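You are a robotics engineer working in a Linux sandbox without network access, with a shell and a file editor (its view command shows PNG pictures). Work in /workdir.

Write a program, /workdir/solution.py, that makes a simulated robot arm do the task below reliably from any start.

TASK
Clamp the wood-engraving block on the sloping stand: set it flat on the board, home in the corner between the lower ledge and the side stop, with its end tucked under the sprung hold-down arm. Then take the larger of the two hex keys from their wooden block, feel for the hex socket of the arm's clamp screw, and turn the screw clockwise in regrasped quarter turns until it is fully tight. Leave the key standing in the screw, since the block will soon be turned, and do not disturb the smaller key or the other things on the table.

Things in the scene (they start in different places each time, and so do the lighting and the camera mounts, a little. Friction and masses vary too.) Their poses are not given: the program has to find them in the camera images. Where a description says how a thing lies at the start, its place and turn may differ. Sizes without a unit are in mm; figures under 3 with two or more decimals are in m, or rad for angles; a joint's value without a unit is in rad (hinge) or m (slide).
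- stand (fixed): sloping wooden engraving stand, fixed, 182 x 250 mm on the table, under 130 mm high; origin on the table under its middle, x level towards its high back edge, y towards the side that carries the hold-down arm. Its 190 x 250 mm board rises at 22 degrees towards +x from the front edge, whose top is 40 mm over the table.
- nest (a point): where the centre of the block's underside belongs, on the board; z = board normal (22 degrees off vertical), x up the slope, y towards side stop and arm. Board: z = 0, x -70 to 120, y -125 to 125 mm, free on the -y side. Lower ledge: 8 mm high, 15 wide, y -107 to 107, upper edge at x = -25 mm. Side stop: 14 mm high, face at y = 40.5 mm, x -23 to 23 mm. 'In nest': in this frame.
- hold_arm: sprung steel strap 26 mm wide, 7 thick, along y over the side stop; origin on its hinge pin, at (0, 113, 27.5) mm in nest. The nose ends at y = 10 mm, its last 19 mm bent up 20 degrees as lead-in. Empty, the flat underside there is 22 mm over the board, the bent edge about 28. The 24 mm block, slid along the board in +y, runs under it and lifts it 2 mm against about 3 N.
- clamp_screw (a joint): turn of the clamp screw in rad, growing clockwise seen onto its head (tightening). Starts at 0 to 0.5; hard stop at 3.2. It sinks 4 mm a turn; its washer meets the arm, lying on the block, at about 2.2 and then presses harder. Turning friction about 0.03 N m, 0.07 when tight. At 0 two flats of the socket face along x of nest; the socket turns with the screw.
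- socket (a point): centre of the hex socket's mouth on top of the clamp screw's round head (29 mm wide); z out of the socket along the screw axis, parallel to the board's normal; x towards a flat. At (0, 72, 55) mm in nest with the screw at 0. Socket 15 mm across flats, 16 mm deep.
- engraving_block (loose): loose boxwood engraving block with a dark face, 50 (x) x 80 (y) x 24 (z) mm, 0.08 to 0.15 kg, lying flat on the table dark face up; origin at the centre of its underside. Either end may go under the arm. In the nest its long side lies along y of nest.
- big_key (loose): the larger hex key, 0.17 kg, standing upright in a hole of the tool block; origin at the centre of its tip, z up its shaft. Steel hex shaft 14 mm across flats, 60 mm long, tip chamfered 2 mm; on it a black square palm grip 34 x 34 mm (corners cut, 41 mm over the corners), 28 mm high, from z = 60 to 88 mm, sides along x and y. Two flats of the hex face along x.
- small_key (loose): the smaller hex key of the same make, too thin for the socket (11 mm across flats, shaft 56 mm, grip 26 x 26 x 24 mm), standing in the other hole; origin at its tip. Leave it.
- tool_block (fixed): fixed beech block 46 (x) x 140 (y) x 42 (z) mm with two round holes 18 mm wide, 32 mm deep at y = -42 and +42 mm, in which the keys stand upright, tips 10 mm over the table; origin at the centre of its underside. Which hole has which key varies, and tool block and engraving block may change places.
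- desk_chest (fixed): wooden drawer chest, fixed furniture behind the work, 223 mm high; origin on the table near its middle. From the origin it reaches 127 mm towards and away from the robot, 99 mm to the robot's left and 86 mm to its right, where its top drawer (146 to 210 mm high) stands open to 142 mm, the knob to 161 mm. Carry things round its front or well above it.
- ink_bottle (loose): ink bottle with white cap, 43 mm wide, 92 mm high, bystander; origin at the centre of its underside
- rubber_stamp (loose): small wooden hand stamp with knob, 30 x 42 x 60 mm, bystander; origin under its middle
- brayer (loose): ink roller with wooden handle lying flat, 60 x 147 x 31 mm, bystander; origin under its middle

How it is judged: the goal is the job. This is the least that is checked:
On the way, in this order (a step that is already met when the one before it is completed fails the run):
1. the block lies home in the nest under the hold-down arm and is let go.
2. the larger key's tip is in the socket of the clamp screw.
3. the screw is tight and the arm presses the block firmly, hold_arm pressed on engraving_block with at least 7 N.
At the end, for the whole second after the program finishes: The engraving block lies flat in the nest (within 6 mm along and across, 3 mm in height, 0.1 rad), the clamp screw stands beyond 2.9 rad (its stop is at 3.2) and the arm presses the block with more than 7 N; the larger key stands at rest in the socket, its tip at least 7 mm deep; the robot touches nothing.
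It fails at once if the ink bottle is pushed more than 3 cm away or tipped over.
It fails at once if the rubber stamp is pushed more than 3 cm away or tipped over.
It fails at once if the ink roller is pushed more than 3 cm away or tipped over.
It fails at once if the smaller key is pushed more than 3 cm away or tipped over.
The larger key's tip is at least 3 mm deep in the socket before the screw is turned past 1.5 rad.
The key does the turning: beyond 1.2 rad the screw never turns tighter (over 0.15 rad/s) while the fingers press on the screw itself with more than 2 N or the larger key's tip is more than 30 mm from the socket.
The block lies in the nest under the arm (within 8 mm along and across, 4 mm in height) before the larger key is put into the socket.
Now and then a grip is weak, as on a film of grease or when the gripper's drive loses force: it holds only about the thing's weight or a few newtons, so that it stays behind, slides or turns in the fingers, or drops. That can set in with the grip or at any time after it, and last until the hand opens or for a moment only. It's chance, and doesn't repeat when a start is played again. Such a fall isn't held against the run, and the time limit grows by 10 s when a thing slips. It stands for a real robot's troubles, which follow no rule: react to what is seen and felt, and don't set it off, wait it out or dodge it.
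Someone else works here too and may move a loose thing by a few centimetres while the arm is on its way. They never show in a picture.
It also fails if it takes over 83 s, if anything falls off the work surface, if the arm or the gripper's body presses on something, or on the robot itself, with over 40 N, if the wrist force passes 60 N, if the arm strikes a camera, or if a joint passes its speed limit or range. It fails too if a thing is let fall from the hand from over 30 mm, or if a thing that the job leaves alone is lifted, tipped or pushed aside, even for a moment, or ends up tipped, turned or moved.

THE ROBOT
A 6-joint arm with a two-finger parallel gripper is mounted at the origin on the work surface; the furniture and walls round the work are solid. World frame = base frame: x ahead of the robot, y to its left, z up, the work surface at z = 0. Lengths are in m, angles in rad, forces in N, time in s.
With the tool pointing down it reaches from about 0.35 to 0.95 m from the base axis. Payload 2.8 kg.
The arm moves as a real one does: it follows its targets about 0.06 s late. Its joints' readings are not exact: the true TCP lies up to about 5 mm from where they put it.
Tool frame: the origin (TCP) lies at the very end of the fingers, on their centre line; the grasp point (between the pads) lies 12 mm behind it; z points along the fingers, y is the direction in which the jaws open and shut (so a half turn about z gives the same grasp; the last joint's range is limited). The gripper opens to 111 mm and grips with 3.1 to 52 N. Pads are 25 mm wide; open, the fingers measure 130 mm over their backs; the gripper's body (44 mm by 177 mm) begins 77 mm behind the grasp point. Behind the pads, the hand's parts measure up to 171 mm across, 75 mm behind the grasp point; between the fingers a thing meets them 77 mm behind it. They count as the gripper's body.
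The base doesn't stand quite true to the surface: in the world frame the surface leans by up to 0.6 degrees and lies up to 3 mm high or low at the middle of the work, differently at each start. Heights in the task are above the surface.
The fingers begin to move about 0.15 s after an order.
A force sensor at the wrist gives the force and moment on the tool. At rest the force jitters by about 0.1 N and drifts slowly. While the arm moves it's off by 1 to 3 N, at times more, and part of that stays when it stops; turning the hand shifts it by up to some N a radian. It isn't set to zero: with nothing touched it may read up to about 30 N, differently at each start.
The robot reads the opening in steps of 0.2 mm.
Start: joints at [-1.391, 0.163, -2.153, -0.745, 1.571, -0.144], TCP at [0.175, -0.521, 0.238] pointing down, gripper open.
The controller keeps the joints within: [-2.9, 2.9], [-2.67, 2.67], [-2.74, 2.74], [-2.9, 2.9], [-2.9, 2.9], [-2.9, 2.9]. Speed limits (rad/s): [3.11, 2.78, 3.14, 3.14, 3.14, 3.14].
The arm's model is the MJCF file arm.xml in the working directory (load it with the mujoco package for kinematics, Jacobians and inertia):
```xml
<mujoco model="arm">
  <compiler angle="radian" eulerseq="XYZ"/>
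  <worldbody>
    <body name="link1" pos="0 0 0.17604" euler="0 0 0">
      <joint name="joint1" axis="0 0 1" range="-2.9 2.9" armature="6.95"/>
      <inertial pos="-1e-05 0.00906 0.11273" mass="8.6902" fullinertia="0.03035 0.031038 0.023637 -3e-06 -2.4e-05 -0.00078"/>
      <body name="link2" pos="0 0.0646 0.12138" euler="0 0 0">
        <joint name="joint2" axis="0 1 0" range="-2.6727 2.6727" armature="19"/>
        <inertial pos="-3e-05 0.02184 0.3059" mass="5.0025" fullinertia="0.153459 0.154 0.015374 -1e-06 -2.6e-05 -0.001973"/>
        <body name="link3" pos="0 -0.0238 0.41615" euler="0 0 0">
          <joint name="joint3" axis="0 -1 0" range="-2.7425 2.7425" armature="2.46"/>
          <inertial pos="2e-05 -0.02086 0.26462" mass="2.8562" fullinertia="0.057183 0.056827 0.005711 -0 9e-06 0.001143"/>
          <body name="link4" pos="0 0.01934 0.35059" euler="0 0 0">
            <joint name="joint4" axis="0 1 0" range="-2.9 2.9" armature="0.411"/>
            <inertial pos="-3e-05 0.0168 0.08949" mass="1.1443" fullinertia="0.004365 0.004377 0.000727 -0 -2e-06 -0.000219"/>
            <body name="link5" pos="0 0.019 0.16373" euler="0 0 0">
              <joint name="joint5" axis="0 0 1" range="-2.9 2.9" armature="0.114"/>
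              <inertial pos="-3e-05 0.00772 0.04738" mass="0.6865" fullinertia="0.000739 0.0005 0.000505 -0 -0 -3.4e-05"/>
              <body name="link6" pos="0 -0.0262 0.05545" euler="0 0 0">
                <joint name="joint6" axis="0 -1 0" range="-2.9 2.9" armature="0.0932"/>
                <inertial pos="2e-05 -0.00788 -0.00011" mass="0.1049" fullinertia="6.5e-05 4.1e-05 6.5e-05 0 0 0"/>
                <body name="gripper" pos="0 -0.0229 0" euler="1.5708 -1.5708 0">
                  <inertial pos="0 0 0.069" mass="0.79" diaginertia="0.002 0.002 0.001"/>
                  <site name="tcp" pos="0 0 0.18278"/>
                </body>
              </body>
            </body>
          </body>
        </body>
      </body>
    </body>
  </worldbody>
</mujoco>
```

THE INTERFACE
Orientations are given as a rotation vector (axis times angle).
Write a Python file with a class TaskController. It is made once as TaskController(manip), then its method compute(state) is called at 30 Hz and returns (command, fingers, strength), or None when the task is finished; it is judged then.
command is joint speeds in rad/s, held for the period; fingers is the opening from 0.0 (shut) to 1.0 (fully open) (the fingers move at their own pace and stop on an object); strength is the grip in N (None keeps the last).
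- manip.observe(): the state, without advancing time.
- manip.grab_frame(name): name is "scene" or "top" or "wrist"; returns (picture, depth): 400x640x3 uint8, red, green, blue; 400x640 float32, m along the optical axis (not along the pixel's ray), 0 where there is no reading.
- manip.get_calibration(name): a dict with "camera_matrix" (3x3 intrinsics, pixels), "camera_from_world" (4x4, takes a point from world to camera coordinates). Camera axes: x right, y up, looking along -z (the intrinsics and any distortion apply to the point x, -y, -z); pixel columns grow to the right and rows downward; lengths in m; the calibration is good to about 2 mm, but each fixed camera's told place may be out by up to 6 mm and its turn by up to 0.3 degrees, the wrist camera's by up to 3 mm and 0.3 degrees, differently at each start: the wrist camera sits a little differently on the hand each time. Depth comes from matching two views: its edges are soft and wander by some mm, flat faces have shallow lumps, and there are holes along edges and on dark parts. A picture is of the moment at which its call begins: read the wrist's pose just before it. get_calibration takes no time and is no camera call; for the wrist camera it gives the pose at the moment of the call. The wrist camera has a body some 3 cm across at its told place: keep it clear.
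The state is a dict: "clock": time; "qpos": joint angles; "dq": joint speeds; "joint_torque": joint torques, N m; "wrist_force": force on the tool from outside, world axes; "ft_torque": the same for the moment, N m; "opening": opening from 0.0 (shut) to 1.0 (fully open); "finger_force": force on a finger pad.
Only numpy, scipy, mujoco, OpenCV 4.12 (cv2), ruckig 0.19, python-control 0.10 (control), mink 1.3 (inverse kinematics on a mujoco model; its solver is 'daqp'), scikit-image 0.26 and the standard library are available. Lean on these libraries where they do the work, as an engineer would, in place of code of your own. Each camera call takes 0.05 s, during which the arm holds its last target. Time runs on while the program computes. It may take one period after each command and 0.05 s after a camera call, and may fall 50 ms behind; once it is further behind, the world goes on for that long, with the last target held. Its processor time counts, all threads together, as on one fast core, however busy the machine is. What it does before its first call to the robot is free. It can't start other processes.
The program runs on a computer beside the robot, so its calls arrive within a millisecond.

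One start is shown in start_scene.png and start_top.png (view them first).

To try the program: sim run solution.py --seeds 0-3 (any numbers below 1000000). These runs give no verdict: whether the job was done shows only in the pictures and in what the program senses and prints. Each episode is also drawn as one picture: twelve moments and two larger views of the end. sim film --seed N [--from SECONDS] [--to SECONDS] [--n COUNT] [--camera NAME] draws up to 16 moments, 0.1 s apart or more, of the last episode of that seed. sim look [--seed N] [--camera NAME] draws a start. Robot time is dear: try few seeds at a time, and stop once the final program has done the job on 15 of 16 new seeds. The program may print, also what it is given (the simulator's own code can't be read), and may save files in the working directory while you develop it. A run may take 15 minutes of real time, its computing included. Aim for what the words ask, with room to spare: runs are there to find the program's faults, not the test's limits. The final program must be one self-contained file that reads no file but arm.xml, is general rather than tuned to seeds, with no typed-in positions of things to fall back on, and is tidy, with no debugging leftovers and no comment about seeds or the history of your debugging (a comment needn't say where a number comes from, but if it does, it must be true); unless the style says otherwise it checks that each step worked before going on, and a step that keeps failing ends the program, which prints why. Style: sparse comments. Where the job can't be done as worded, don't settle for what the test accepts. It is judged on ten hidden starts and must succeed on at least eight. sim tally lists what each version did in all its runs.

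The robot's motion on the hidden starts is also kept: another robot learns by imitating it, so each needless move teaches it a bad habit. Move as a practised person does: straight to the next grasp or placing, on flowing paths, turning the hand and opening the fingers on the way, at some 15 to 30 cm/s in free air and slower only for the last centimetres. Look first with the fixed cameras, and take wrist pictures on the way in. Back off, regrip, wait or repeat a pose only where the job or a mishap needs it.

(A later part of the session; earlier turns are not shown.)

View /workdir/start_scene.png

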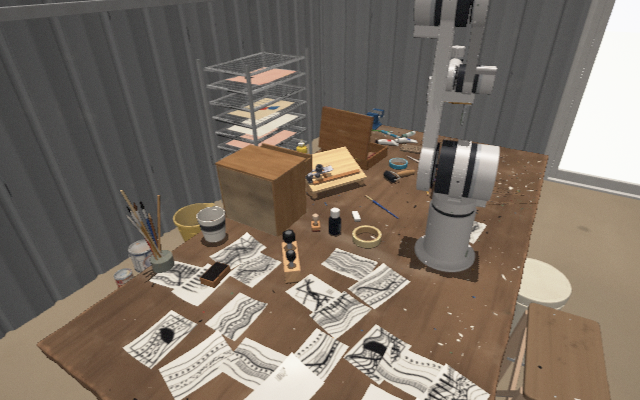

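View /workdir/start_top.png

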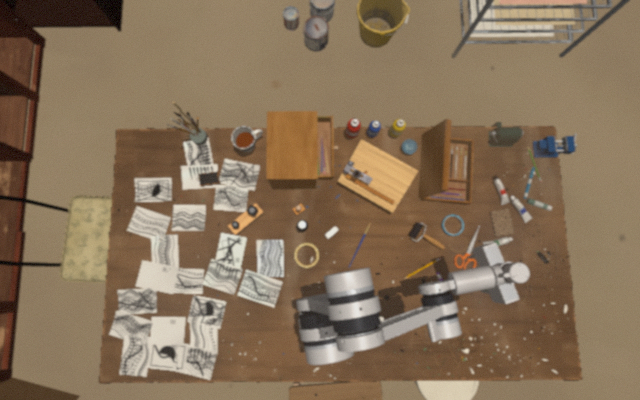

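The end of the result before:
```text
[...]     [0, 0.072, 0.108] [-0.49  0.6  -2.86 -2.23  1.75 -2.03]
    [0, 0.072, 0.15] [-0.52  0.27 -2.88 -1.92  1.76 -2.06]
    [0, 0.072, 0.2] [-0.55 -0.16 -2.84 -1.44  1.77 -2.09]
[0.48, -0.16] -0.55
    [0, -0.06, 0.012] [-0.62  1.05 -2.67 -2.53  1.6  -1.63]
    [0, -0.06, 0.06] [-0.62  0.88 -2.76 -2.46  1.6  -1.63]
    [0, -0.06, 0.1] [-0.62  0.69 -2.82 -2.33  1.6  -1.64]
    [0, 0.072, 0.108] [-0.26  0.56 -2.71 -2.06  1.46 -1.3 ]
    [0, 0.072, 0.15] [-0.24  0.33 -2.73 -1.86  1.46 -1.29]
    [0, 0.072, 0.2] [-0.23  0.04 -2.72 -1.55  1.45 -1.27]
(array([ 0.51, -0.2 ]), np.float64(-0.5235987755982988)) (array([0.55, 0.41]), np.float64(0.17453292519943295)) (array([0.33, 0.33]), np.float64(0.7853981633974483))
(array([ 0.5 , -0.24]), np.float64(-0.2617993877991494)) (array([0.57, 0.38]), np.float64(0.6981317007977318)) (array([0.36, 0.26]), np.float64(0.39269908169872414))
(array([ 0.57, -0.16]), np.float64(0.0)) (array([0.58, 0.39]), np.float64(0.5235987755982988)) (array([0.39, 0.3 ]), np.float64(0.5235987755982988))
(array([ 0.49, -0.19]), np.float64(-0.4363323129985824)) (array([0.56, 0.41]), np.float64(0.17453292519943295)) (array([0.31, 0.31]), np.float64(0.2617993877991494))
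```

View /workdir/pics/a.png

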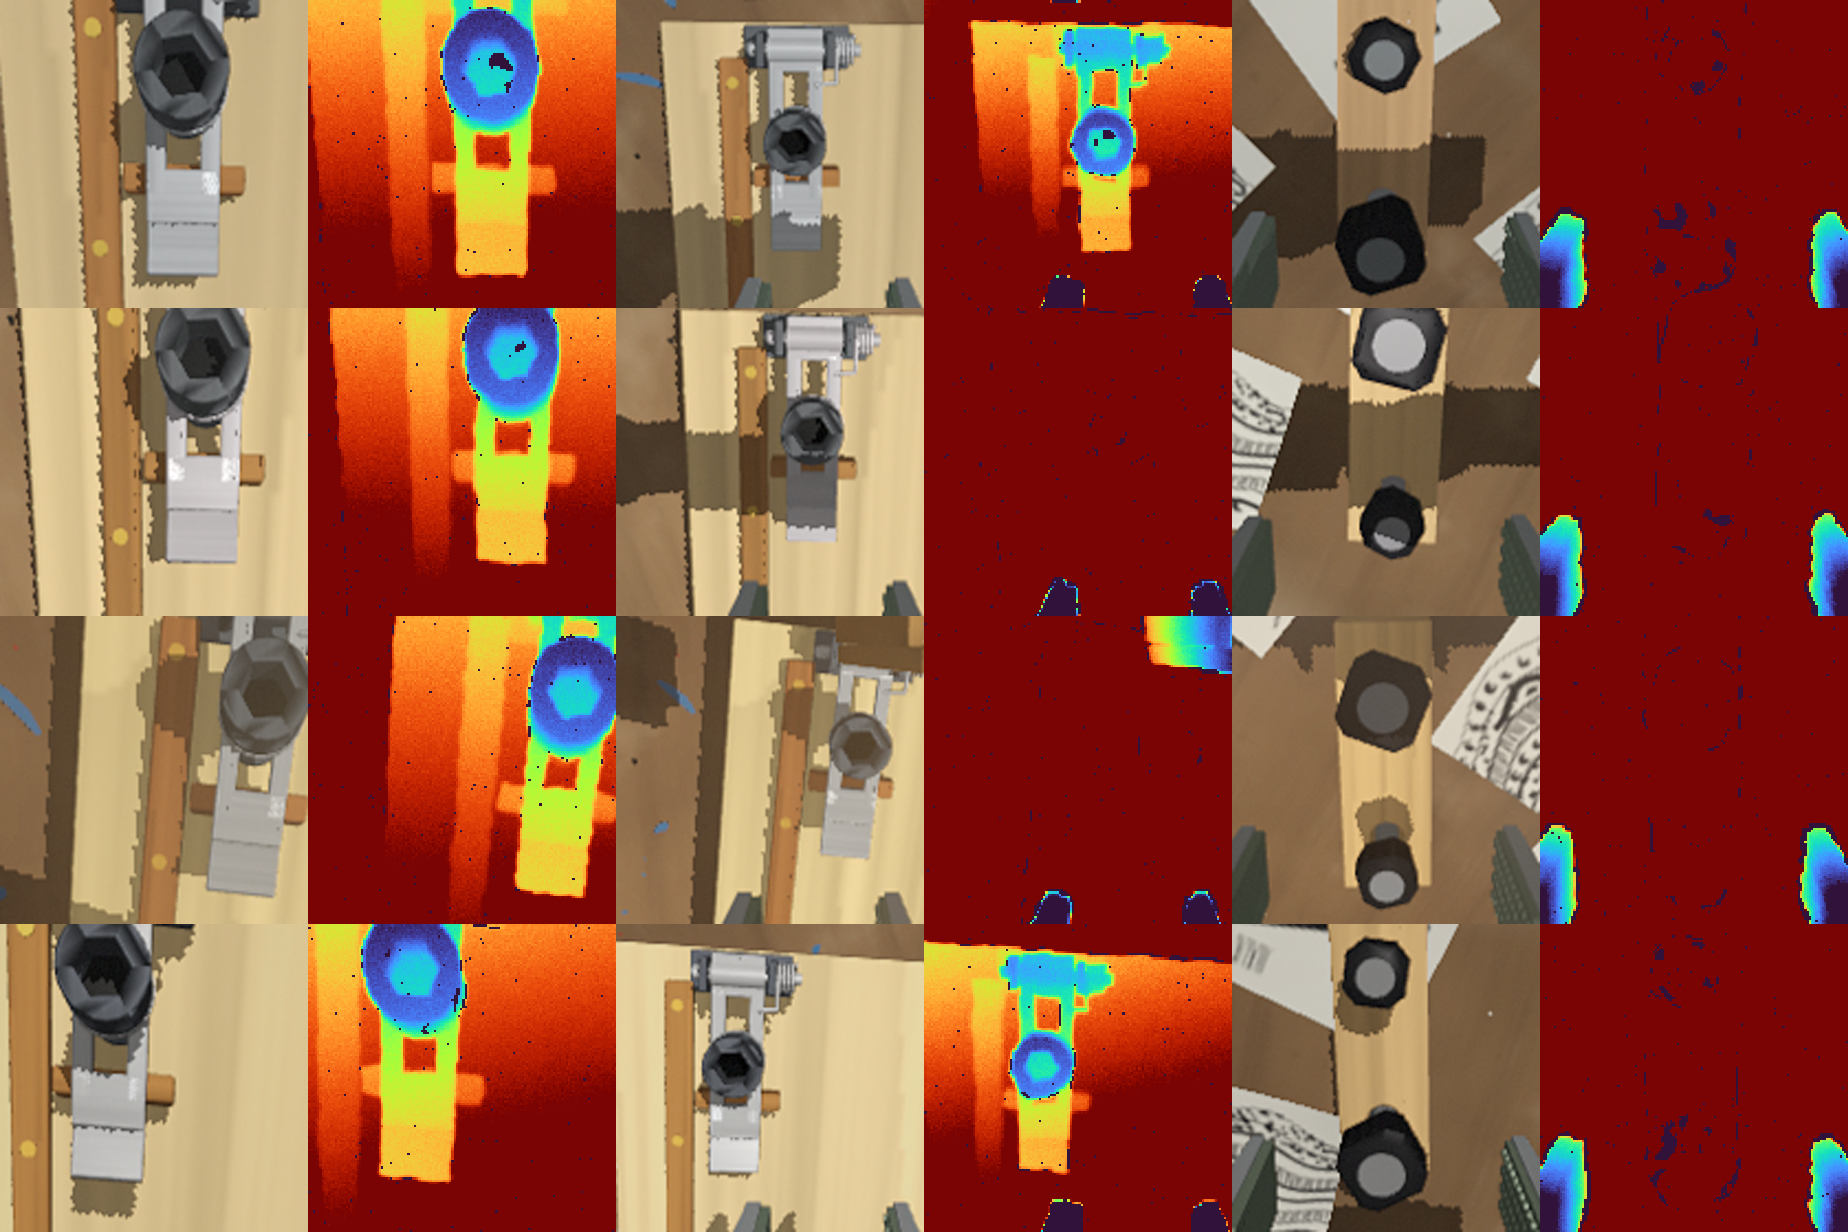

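```bash
cd /workdir; sed -i "s/k=len(.*/k=100+int(abs(st['wrist_force'][0])*1e5)/; /print/d; /if k==0/d" dev/grab.py; sim run dev/grab.py --seeds 12-35 | grep -c ran; cd dev; cat > v5.py <<'E'
from util import *
import os,glob; os.chdir('..')
import sys; sys.path.insert(0,'dev')
from fly import *
np.set_printoptions(precision=3,suppress=True,linewidth=200)
c=TaskController(None)
def q3(sp,sa,l):
    N=rz(sa)@Rot.from_rotvec([0,-SLOPE,0]).as_matrix(); o=np.r_[sp,.066]+rz(sa)@[-.023,0,0]
    q=np.array([-.4,.2,-2.2,-.7,1.57,-1.5])
    for _ in range(4): q=c.ik(o+N@l,N@rz(np.pi/2)@DOWN,q)
    return q[2]
A=[]
for f in sorted(glob.glob('data/fixed*')):
    d=pickle.load(open(f,'rb'))
    H,V,G,_=hmap(*d['top'])
    ch=match(H,V,m_chest,.2,[0],.23)
    V2=V*(cv2.dilate((H>.135).astype(np.uint8),np.ones((5,5)))==0)
    e,sp,sa=match(H,V2.astype(np.float32),m_stand,.19,np.radians(np.arange(-40,10,1)),.12)
    b=match(H,V,m_block,.075,np.radians(np.arange(-90,90,10)),.06);t=match(H,V,m_tool,.1,np.radians(np.arange(-90,90,7.5)),.12)
    A.append(np.r_[e,sp,sa,q3(sp,sa,[0,.072,.12]),q3(sp,sa,[0,-.04,.03]),ch[1],b[0],b[1],b[2],t[0],t[1],t[2]])
A=np.array(A); print(A[np.argsort(A[:,4])]); print(A.min(0)); print(A.max(0))
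E
OMP_NUM_THREADS=1 python v5.py
```

```bash
cd /workdir/dev; cat > v6.py <<'E'
from util import *
import mujoco,glob
import matplotlib; matplotlib.use('Agg'); import matplotlib.pyplot as plt
m=mujoco.MjModel.from_xml_path('../arm.xml'); D=mujoco.MjData(m)
f,a=plt.subplots(1,3,figsize=(21,10))
for k in range(3):
    d=pickle.load(open(f'../data/fixed_{k}.pkl','rb'))
    D.qpos[:]=d['state']['qpos']; mujoco.mj_kinematics(m,D)
    P=cloud(d['wrist'][0],d['wrist'][2])[(d['wrist'][2]>0)&(d['wrist'][2]<.22)]
    p=(P-D.site_xpos[0])@D.site_xmat[0].reshape(3,3)*1e3
    a[0].plot(p[:,1],p[:,2],',');  s=np.abs(p[:,1])<75; a[1].plot(p[s,0],p[s,2],','); s=p[:,2]>-50;a[2].plot(p[s,1],p[s,0],',')
for x in a: x.set_aspect('equal'); x.grid()
plt.tight_layout();plt.savefig('../pics/b.png')
E
python v6.py; python - <<'E'
import os
for gl in ('egl','osmesa'):
    print(gl, os.system(f"MUJOCO_GL={gl} python -c \"import mujoco; m=mujoco.MjModel.from_xml_path('/workdir/arm.xml'); r=mujoco.Renderer(m,100,100); print('ok')\" 2>&1 | tail -1"))
E
```

View /workdir/pics/b.png

```text
24
[[ 0.01   0.494 -0.182 -0.244 -2.765 -2.612  0.63   0.11   0.006  0.33   0.31   1.047  0.016  0.518  0.454  0.393]
 [ 0.01   0.494 -0.206 -0.192 -2.76  -2.575  0.634  0.118  0.005  0.366  0.238  0.349  0.015  0.51   0.422  0.393]
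 [ 0.012  0.49  -0.154 -0.384 -2.748 -2.665  0.634  0.122  0.006  0.426  0.306  0.698  0.016  0.514  0.466  0.785]
 [ 0.011  0.494 -0.182 -0.332 -2.742 -2.621  0.638  0.11   0.006  0.566  0.322  0.524  0.015  0.298  0.326  0.916]
 [ 0.01   0.49  -0.174 -0.401 -2.735 -2.646  0.634  0.118  0.007  0.546  0.318  0.698  0.013  0.318  0.314  0.524]
 [ 0.008  0.502 -0.186 -0.279 -2.731 -2.591  0.63   0.118  0.006  0.586  0.35   0.349  0.013  0.342  0.322  0.262]
 [ 0.008  0.506 -0.218 -0.105 -2.73  -2.515  0.634  0.11   0.006  0.334  0.254  0.349  0.016  0.494  0.358  0.916]
 [ 0.01   0.486 -0.198 -0.454 -2.719 -2.633  0.642  0.11   0.006  0.562  0.418  0.175  0.013  0.314  0.318  0.262]
 [ 0.009  0.502 -0.238 -0.279 -2.693 -2.523  0.634  0.106  0.005  0.562  0.382  0.698  0.014  0.358  0.258  0.393]
 [ 0.009  0.51  -0.23  -0.227 -2.688 -2.508  0.638  0.106  0.006  0.314  0.286  1.222  0.019  0.538  0.362  0.916]
 [ 0.009  0.53  -0.19  -0.14  -2.679 -2.496  0.634  0.122  0.005  0.398  0.238  0.     0.014  0.514  0.426  0.785]
 [ 0.009  0.526 -0.198 -0.192 -2.675 -2.504  0.638  0.11   0.006  0.386  0.326  0.349  0.016  0.554  0.366  0.524]
 [ 0.009  0.53  -0.186 -0.192 -2.671 -2.508  0.646  0.114  0.006  0.35   0.282  0.175  0.016  0.522  0.454  0.916]
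 [ 0.01   0.502 -0.194 -0.489 -2.664 -2.6    0.626  0.114  0.006  0.382  0.322  0.873  0.015  0.502  0.43   0.393]
 [ 0.009  0.514 -0.194 -0.384 -2.662 -2.562  0.638  0.11   0.006  0.51   0.442  0.524  0.012  0.342  0.274  0.785]
 [ 0.011  0.518 -0.186 -0.401 -2.649 -2.562  0.634  0.118  0.007  0.366  0.286  1.047  0.016  0.546  0.402  0.654]
 [ 0.011  0.506 -0.234 -0.436 -2.645 -2.537  0.63   0.114  0.006  0.398  0.262  0.524  0.014  0.47   0.378  0.654]
 [ 0.008  0.526 -0.198 -0.332 -2.641 -2.521  0.642  0.11   0.006  0.362  0.302  1.047  0.016  0.546  0.422  0.524]
 [ 0.01   0.518 -0.186 -0.454 -2.633 -2.566  0.638  0.118  0.006  0.37   0.274  1.047  0.015  0.502  0.374  0.524]
 [ 0.009  0.514 -0.198 -0.489 -2.627 -2.565  0.638  0.11   0.006  0.55   0.402  0.175  0.012  0.334  0.322  0.785]
 [ 0.012  0.518 -0.166 -0.506 -2.621 -2.589  0.634  0.114  0.007  0.518  0.39   0.698  0.013  0.33   0.326  0.393]
 [ 0.012  0.522 -0.166 -0.489 -2.615 -2.577  0.634  0.122  0.008  0.546  0.326  1.047  0.015  0.318  0.31   0.785]
 [ 0.011  0.522 -0.19  -0.489 -2.608 -2.554  0.638  0.106  0.006  0.554  0.414  0.349  0.013  0.342  0.294  0.393]
 [ 0.012  0.538 -0.178 -0.367 -2.606 -2.515  0.638  0.114  0.006  0.578  0.398  0.     0.014  0.354  0.314  0.654]
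 [ 0.011  0.538 -0.182 -0.367 -2.604 -2.511  0.638  0.11   0.006  0.382  0.278  0.524  0.015  0.498  0.398  0.262]
 [ 0.011  0.534 -0.17  -0.419 -2.604 -2.538  0.638  0.114  0.006  0.522  0.322  0.698  0.015  0.386  0.306  0.393]
 [ 0.012  0.542 -0.17  -0.367 -2.597 -2.513  0.646  0.114  0.006  0.554  0.398  0.873  0.015  0.358  0.322  0.262]
 [ 0.013  0.574 -0.162 -0.052 -2.586 -2.399  0.634  0.118  0.007  0.582  0.39   0.524  0.014  0.394  0.298  0.524]
 [ 0.011  0.53  -0.254 -0.384 -2.576 -2.445  0.634  0.11   0.007  0.574  0.298  0.873  0.015  0.358  0.258  0.785]
 [ 0.009  0.554 -0.21  -0.279 -2.568 -2.429  0.634  0.11   0.005  0.346  0.266  0.349  0.016  0.562  0.366  0.916]
 [ 0.011  0.55  -0.186 -0.454 -2.541 -2.483  0.642  0.122  0.006  0.326  0.334  0.698  0.017  0.538  0.398  0.654]
 [ 0.009  0.554 -0.222 -0.367 -2.538 -2.425  0.638  0.11   0.007  0.578  0.33   0.349  0.013  0.354  0.298  0.393]
 [ 0.012  0.558 -0.25  -0.279 -2.527 -2.367  0.642  0.11   0.006  0.374  0.21   0.175  0.015  0.562  0.398  0.785]
 [ 0.011  0.562 -0.198 -0.401 -2.518 -2.435  0.646  0.122  0.006  0.37   0.226  0.698  0.016  0.55   0.43   0.262]
 [ 0.01   0.558 -0.23  -0.489 -2.485 -2.416  0.638  0.114  0.007  0.594  0.39   0.349  0.015  0.354  0.29   0.916]
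 [ 0.012  0.582 -0.25  -0.384 -2.435 -2.319  0.642  0.114  0.007  0.582  0.318  1.047  0.014  0.402  0.266  0.393]]
[ 0.008  0.486 -0.254 -0.506 -2.765 -2.665  0.626  0.106  0.005  0.314  0.21   0.     0.012  0.298  0.258  0.262]
[ 0.013  0.582 -0.154 -0.052 -2.435 -2.319  0.646  0.122  0.008  0.594  0.442  1.222  0.019  0.562  0.466  0.916]
```

```text
AttributeError: 'NoneType' object has no attribute 'eglQueryString'
AttributeError: 'NoneType' object has no attribute 'glGetError'
egl 0
osmesa 0
```

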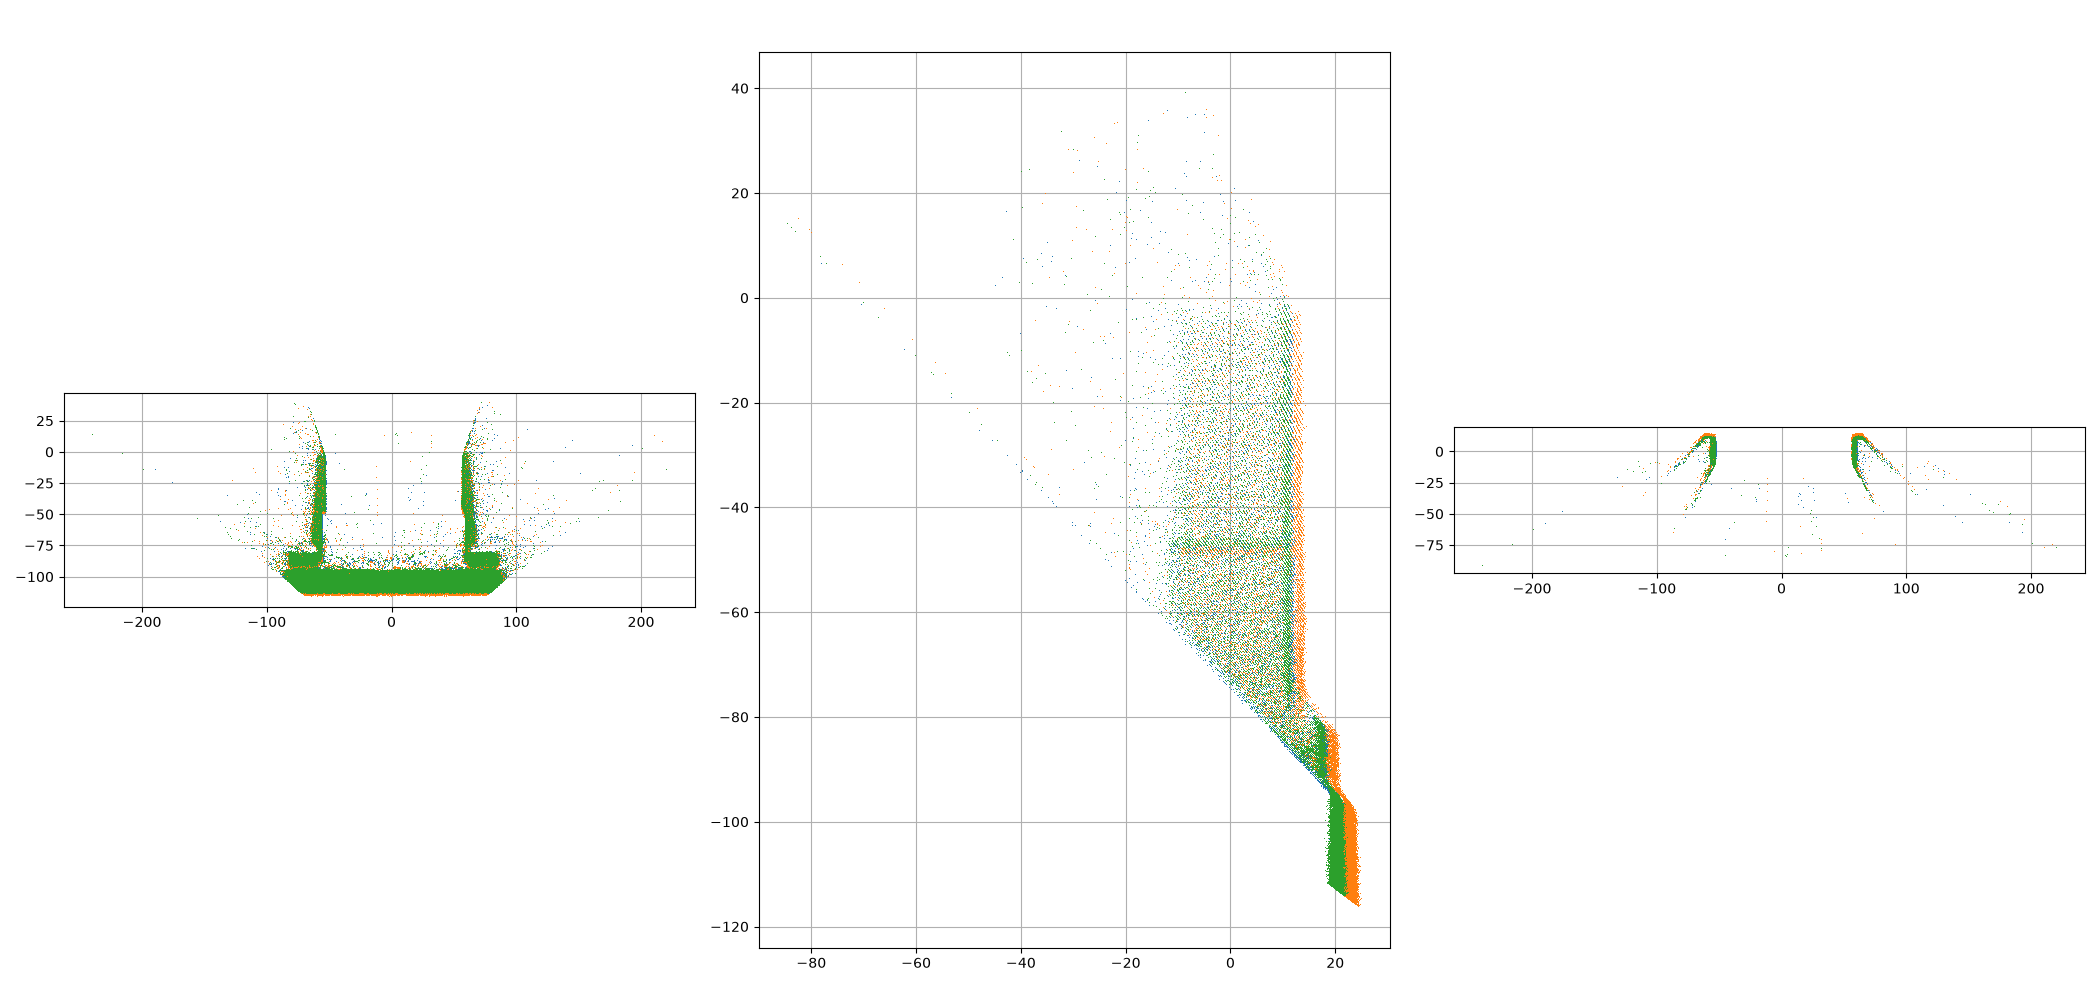

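```bash
cd /workdir/dev; cat > v7.py <<'E'
from util import *
from coarse import *
import mujoco,glob
np.set_printoptions(precision=2,suppress=True,linewidth=200)
m=mujoco.MjModel.from_xml_path('../arm.xml'); D=mujoco.MjData(m)
A=[]
for f in sorted(glob.glob('../data/fixed*')):
    d=pickle.load(open(f,'rb'))
    D.qpos[:]=d['state']['qpos']; mujoco.mj_kinematics(m,D)
    P=cloud(d['wrist'][0],d['wrist'][2])[(d['wrist'][2]>0)&(d['wrist'][2]<.22)]
    p=(P-D.site_xpos[0])@D.site_xmat[0].reshape(3,3)*1e3
    x,y,z=p.T
    bx=np.median(x[(z<-99)&(abs(y)<50)])
    k=(z>-40)&(z<-10)&(abs(x-bx+22)<7)
    l,r=np.median(y[k&(y<0)]),np.median(y[k&(y>0)])
    bz=np.percentile(z[(abs(x-bx)<1.5)&(abs(y)<40)],99)
    k=(z>-70)&(z<-10)&(abs(abs(y-(l+r)/2)-60)<2)&(x>5)
    fx=np.median(x[k])
    k=(abs(abs(y-(l+r)/2)-56)<1.5)&(abs(x-bx+22)<9)
    fz=np.percentile(z[k],99)
    H,V,G,_=hmap(*d['top'])
    o=[]
    for mod,rr,ya,cap in ((m_block,.075,np.radians(np.arange(-90,90,10)),.06),(m_tool,.1,np.radians(np.arange(-90,90,7.5)),.12)):
        e,pp,a=match(H,V,mod,rr,ya,cap); i,j=((pp-LO)/CELL).astype(int); H2=H.copy(); H2[max(i-22,0):i+22,j-22:j+22]=0
        e2,p2,_=match(H2,V,mod,rr,ya,cap); o+=[e*1e3,e2*1e3,*p2]
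    A.append([bx,fx-bx,(l+r)/2,r-l,bz,fz-bz]+o)
A=np.array(A); print(A); print(A.mean(0)); print(A.std(0))
E
OMP_NUM_THREADS=1 python v7.py; python -c "
import mink,inspect; print(inspect.signature(mink.ConfigurationLimit.__init__)); print(inspect.signature(mink.solve_ik)); print(inspect.signature(mink.FrameTask.__init__))"
```

```text
[[ 20.95  -9.76   2.07 110.94 -96.51  92.76   6.37   8.2    0.26  -0.68  11.94  25.1    0.79  -0.23]
 [ 22.68  -9.85   1.19 111.19 -96.81  93.32   5.44   8.31   0.81   0.67  13.6   24.76   0.79  -0.23]
 [ 22.14  -9.46   2.31 111.04 -96.3   93.19   6.13   8.31   0.85   0.49  15.94  24.88   0.79  -0.22]
 [ 24.35  -9.7    0.54 110.78 -97.55  92.94   5.66   8.35   0.87   0.55  13.74  24.88   0.78  -0.23]
 [ 22.08  -9.78   1.51 110.91 -97.98  91.97   6.1    8.28   0.2   -0.65  12.76  24.12   0.73   0.3 ]
 [ 19.95  -9.73   1.94 111.26 -94.44  92.63   6.     8.32   0.8    0.27  15.04  24.81   0.78  -0.23]
 [ 20.59  -9.61  -0.06 111.17 -96.04  93.36   6.12   8.37   0.82  -0.53  18.58  24.97   0.65  -0.61]
 [ 24.24 -10.21  -1.15 111.67 -94.28  93.52   5.95   8.34   0.82  -0.61  13.41  23.92   0.65  -0.59]
 [ 23.14 -10.14  -1.61 111.4  -97.25  92.99   5.75   8.32   0.82   0.41  14.74  24.7    0.65  -0.6 ]
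 [ 20.41  -9.47   1.17 111.06 -94.52  93.32   5.65   8.3    0.79   0.58  15.97  24.96   0.77  -0.25]
 [ 20.21  -9.62   1.52 110.95 -95.18  92.66   6.15   8.17   0.81   0.57  12.75  25.17   0.79  -0.24]
 [ 22.14  -9.58   2.69 111.09 -96.9   92.84   5.84   8.36   0.83   0.74  15.24  23.64   0.42   0.11]
 [ 22.58  -9.56   2.87 110.91 -94.87  92.17   6.59   8.3    0.21  -0.65  12.86  25.21   0.59  -0.61]
 [ 21.29  -9.75  -0.89 111.15 -96.04  92.42   6.62   8.25   0.8    0.6   13.94  22.74   0.41   0.08]
 [ 23.61  -9.62   0.76 110.71 -97.54  92.85   5.77   8.3    0.82   0.28  15.17  24.73   0.78  -0.24]
 [ 21.35  -9.56  -0.51 111.32 -95.57  93.14   5.84   8.36   0.83   0.23  16.6   24.67   0.39   0.07]
 [ 22.67  -9.9    0.62 111.13 -96.82  92.87   5.97   8.1    0.31  -0.32  16.4   23.52   0.73   0.32]
 [ 21.15  -9.49   1.4  110.95 -94.8   93.01   5.72   8.27   0.81  -0.56  15.33  23.17   0.39   0.07]
 [ 23.1   -9.88   1.14 110.95 -93.53  92.66   6.54   8.36   0.89   0.55  13.38  24.41   0.73   0.31]
 [ 20.76  -9.61   1.64 111.13 -97.63  92.89   6.53   7.87   0.2   -0.13  15.89  24.15   0.58  -0.59]
 [ 20.38  -9.66   0.48 110.82 -96.62  93.57   5.49   8.16   0.81   0.7   14.88  24.97   0.78  -0.2 ]
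 [ 21.    -9.75   0.56 111.02 -97.22  92.74   6.27   8.26   0.77  -0.51  14.69  24.28   0.57  -0.61]
 [ 20.47  -9.69   1.7  111.04 -93.63  93.75   5.58   8.23   0.77  -0.51  15.61  25.07   0.64  -0.6 ]
 [ 24.57  -9.74   1.83 110.88 -94.6   93.12   5.57   8.28   0.81   0.72  15.25  24.81   0.79  -0.23]
 [ 23.33  -9.66   1.18 111.03 -96.44  92.56   5.64   8.19   0.8    0.59  15.9   24.22   0.51  -0.59]
 [ 21.35  -9.43   1.78 110.66 -96.55  93.4    5.38   8.32   0.82  -0.39  14.38  24.4    0.42   0.18]
 [ 25.06  -9.81   1.14 111.05 -95.19  93.18   6.03   8.32   0.81  -0.56  14.07  22.29   0.42   0.11]
 [ 21.    -9.6    1.38 110.81 -97.15  93.11   6.76   8.05   0.81   0.71  12.54  25.3    0.79  -0.23]
 [ 22.73  -9.65   1.9  110.67 -97.93  93.02   5.81   8.33   0.21  -0.64  15.51  23.97   0.51  -0.59]
 [ 21.12  -9.51  -0.76 110.91 -96.07  93.27   7.32   8.17   0.81  -0.56  15.19  24.21   0.5   -0.6 ]
 [ 22.57  -9.88   0.21 111.06 -96.31  92.65   5.97   8.26   0.2   -0.63  11.84  24.84   0.65  -0.6 ]
 [ 23.27  -9.56  -0.15 111.27 -94.47  94.1    7.79   8.34   0.81   0.35  15.27  23.21   0.43   0.11]
 [ 21.72  -9.7    0.14 111.21 -96.19  92.77   5.98   8.33   0.81   0.34  16.38  24.09   0.37   0.08]
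 [ 23.94  -9.87   3.22 111.22 -95.79  92.83   7.26   7.83   0.21  -0.15  14.37  24.56   0.57  -0.5 ]
 [ 22.69  -9.92   1.31 111.24 -96.71  93.4    5.46   8.33   0.8    0.53  16.34  24.27   0.73   0.3 ]
 [ 20.71  -9.59  -0.72 110.86 -94.37  92.49   6.55   8.31   0.81  -0.55  14.79  23.95   0.7    0.32]]
[ 22.09  -9.7    0.95 111.04 -95.99  92.98   6.1    8.25   0.68   0.03  14.73  24.36   0.63  -0.2 ]
[1.37 0.17 1.14 0.21 1.23 0.43 0.55 0.12 0.25 0.54 1.44 0.7  0.15 0.33]
(self, model: mujoco._structs.MjModel, gain: float = 0.95, min_distance_from_limits: float = 0.0)
(configuration: mink.configuration.Configuration, tasks: Sequence[mink.tasks.task.BaseTask], dt: float, solver: str, damping: float = 1e-12, safety_break: bool = False, limits: Optional[Sequence[mink.limits.limit.Limit]] = None, constraints: Optional[Sequence[mink.tasks.task.Task]] = None, **kwargs) -> numpy.ndarray
(self, frame_name: 'str | int', frame_type: 'str', position_cost: 'npt.ArrayLike', orientation_cost: 'npt.ArrayLike', gain: 'float' = 1.0, lm_damping: 'float' = 0.0)
```

```bash
cd /workdir/dev; cat > v8.py <<'E'
from util import *
from coarse import fit_plane
from scipy.spatial.transform import Rotation as Rot
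def rect(cal,img,c,z,half,res):
    g=np.arange(-half,half,res); X,Y=np.meshgrid(g,g,indexing='ij')
    p=np.stack([c[0]-X,c[1]-Y,X*0+z,X*0+1],-1)@cal['camera_from_world'].T; K=cal['camera_matrix']
    return cv2.remap(img,(K[0,2]-K[0,0]*p[...,0]/p[...,2]).astype('f4'),(K[1,2]+K[1,1]*p[...,1]/p[...,2]).astype('f4'),cv2.INTER_NEAREST if img.ndim==2 else cv2.INTER_CUBIC)
rows=[]
for k in range(4):
    log,pics,info=pickle.load(open(f'../data/fly_{k}.pkl','rb'))
    P={p[0]:p for p in pics}; r=[]
    for n,key,z in (('block','block',.024),('block_low','block',.024),('tool','tool',.096)):
        _,st,cal,rgb,dep=P[n]; C=cloud(cal,dep); c=info[key][0]
        ok=(dep>0)&(np.linalg.norm(C[...,:2]-c,axis=-1)<.13)
        pl=fit_plane(C[ok][::7],(.01,.004,.002)); H=C[...,2]-C[...,:2]@pl[:2]-pl[2]; H[dep==0]=-1
        z0=pl[:2]@c+pl[2]; print(n,pl[:2].round(4),round(z0,4),np.std(H[ok&(abs(H)<.004)]))
        h=rect(cal,H.astype('f4'),c,z+z0,.075,.0005)
        r+=[rect(cal,rgb,c,z+z0,.075,.0005)[...,::-1],cv2.applyColorMap((np.clip((h-z+.015)/.022,0,1)*255).astype('u1'),cv2.COLORMAP_TURBO)]
    rows.append(np.hstack(r))
cv2.imwrite('../pics/a.png',np.vstack(rows))
E
python v8.py
```

View /workdir/pics/a.png

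```text
block [-0.0244  0.1423] 0.2088 0.002306244883596289
block_low [0.0037 0.0011] 0.0094 0.001374668933346968
tool [-0.6263  0.6243] 0.2446 0.002287005693549355
block [-0.1278  0.1522] 0.2129 0.0023344721811262466
block_low [0.0087 0.0082] 0.0268 0.0008575368870332168
tool [-0.6331  1.516 ] 0.2312 0.0019216361493515546
block [-0.0765  0.1271] 0.2077 0.0022744842693806144
block_low [-0.0209  0.0173] 0.0249 0.0010660642450860344
tool [-0.4297  0.7509] 0.245 0.0022950794163082216
block [-0.0219  0.1437] 0.2119 0.0022966136418108695
block_low [0.01  0.006] 0.0054 0.0013554666250939751
tool [-0.2223  0.8546] 0.244 0.00230160143402976
```

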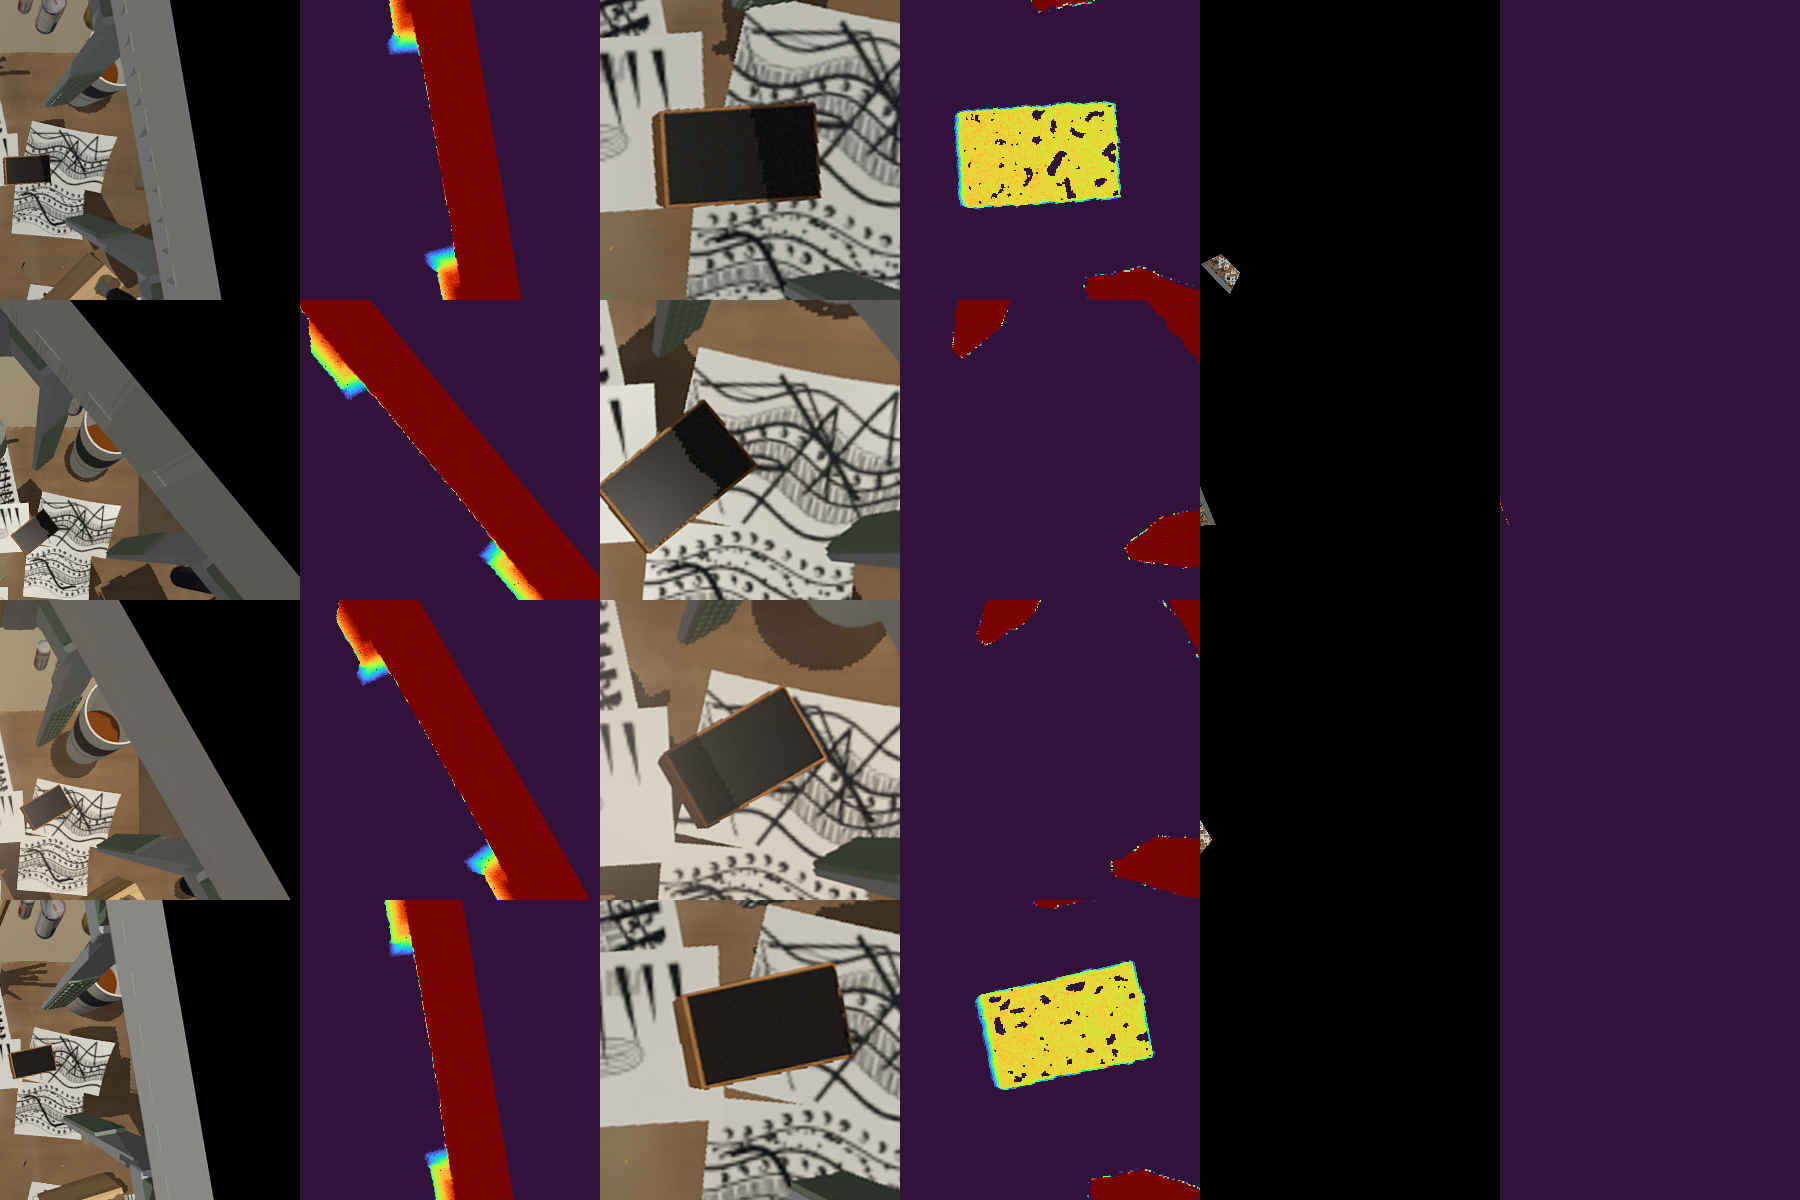

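```bash
cd /workdir/dev; sed -i 's/<.13)$/<.13)\&(abs(C[...,2])<.018)/' v8.py; python v8.py
```

View /workdir/pics/a.png

```text
block [0.0016 0.0014] 0.0093 0.0014083550032094941
block_low [0.0037 0.0008] 0.0094 0.0013746953018449917
tool [-0.0016  0.0083] 0.0071 0.001156126719330617
block [ 0.0108 -0.0017] 0.0043 0.0014629875226767127
block_low [ 0.0129 -0.0008] 0.0044 0.0014017254164980886
tool [0.0096 0.0081] -0.0 0.00123479776948833
block [-0.0091 -0.0013] 0.0022 0.001400977655155985
block_low [-0.0083  0.0004] 0.0022 0.0013483462610791657
tool [0.0002 0.0095] 0.0025 0.001242775129627858
block [0.0078 0.0069] 0.0054 0.001358449689404739
block_low [0.0099 0.006 ] 0.0054 0.0013551597826134383
tool [0.0033 0.0143] 0.0025 0.0011270062486158795
```

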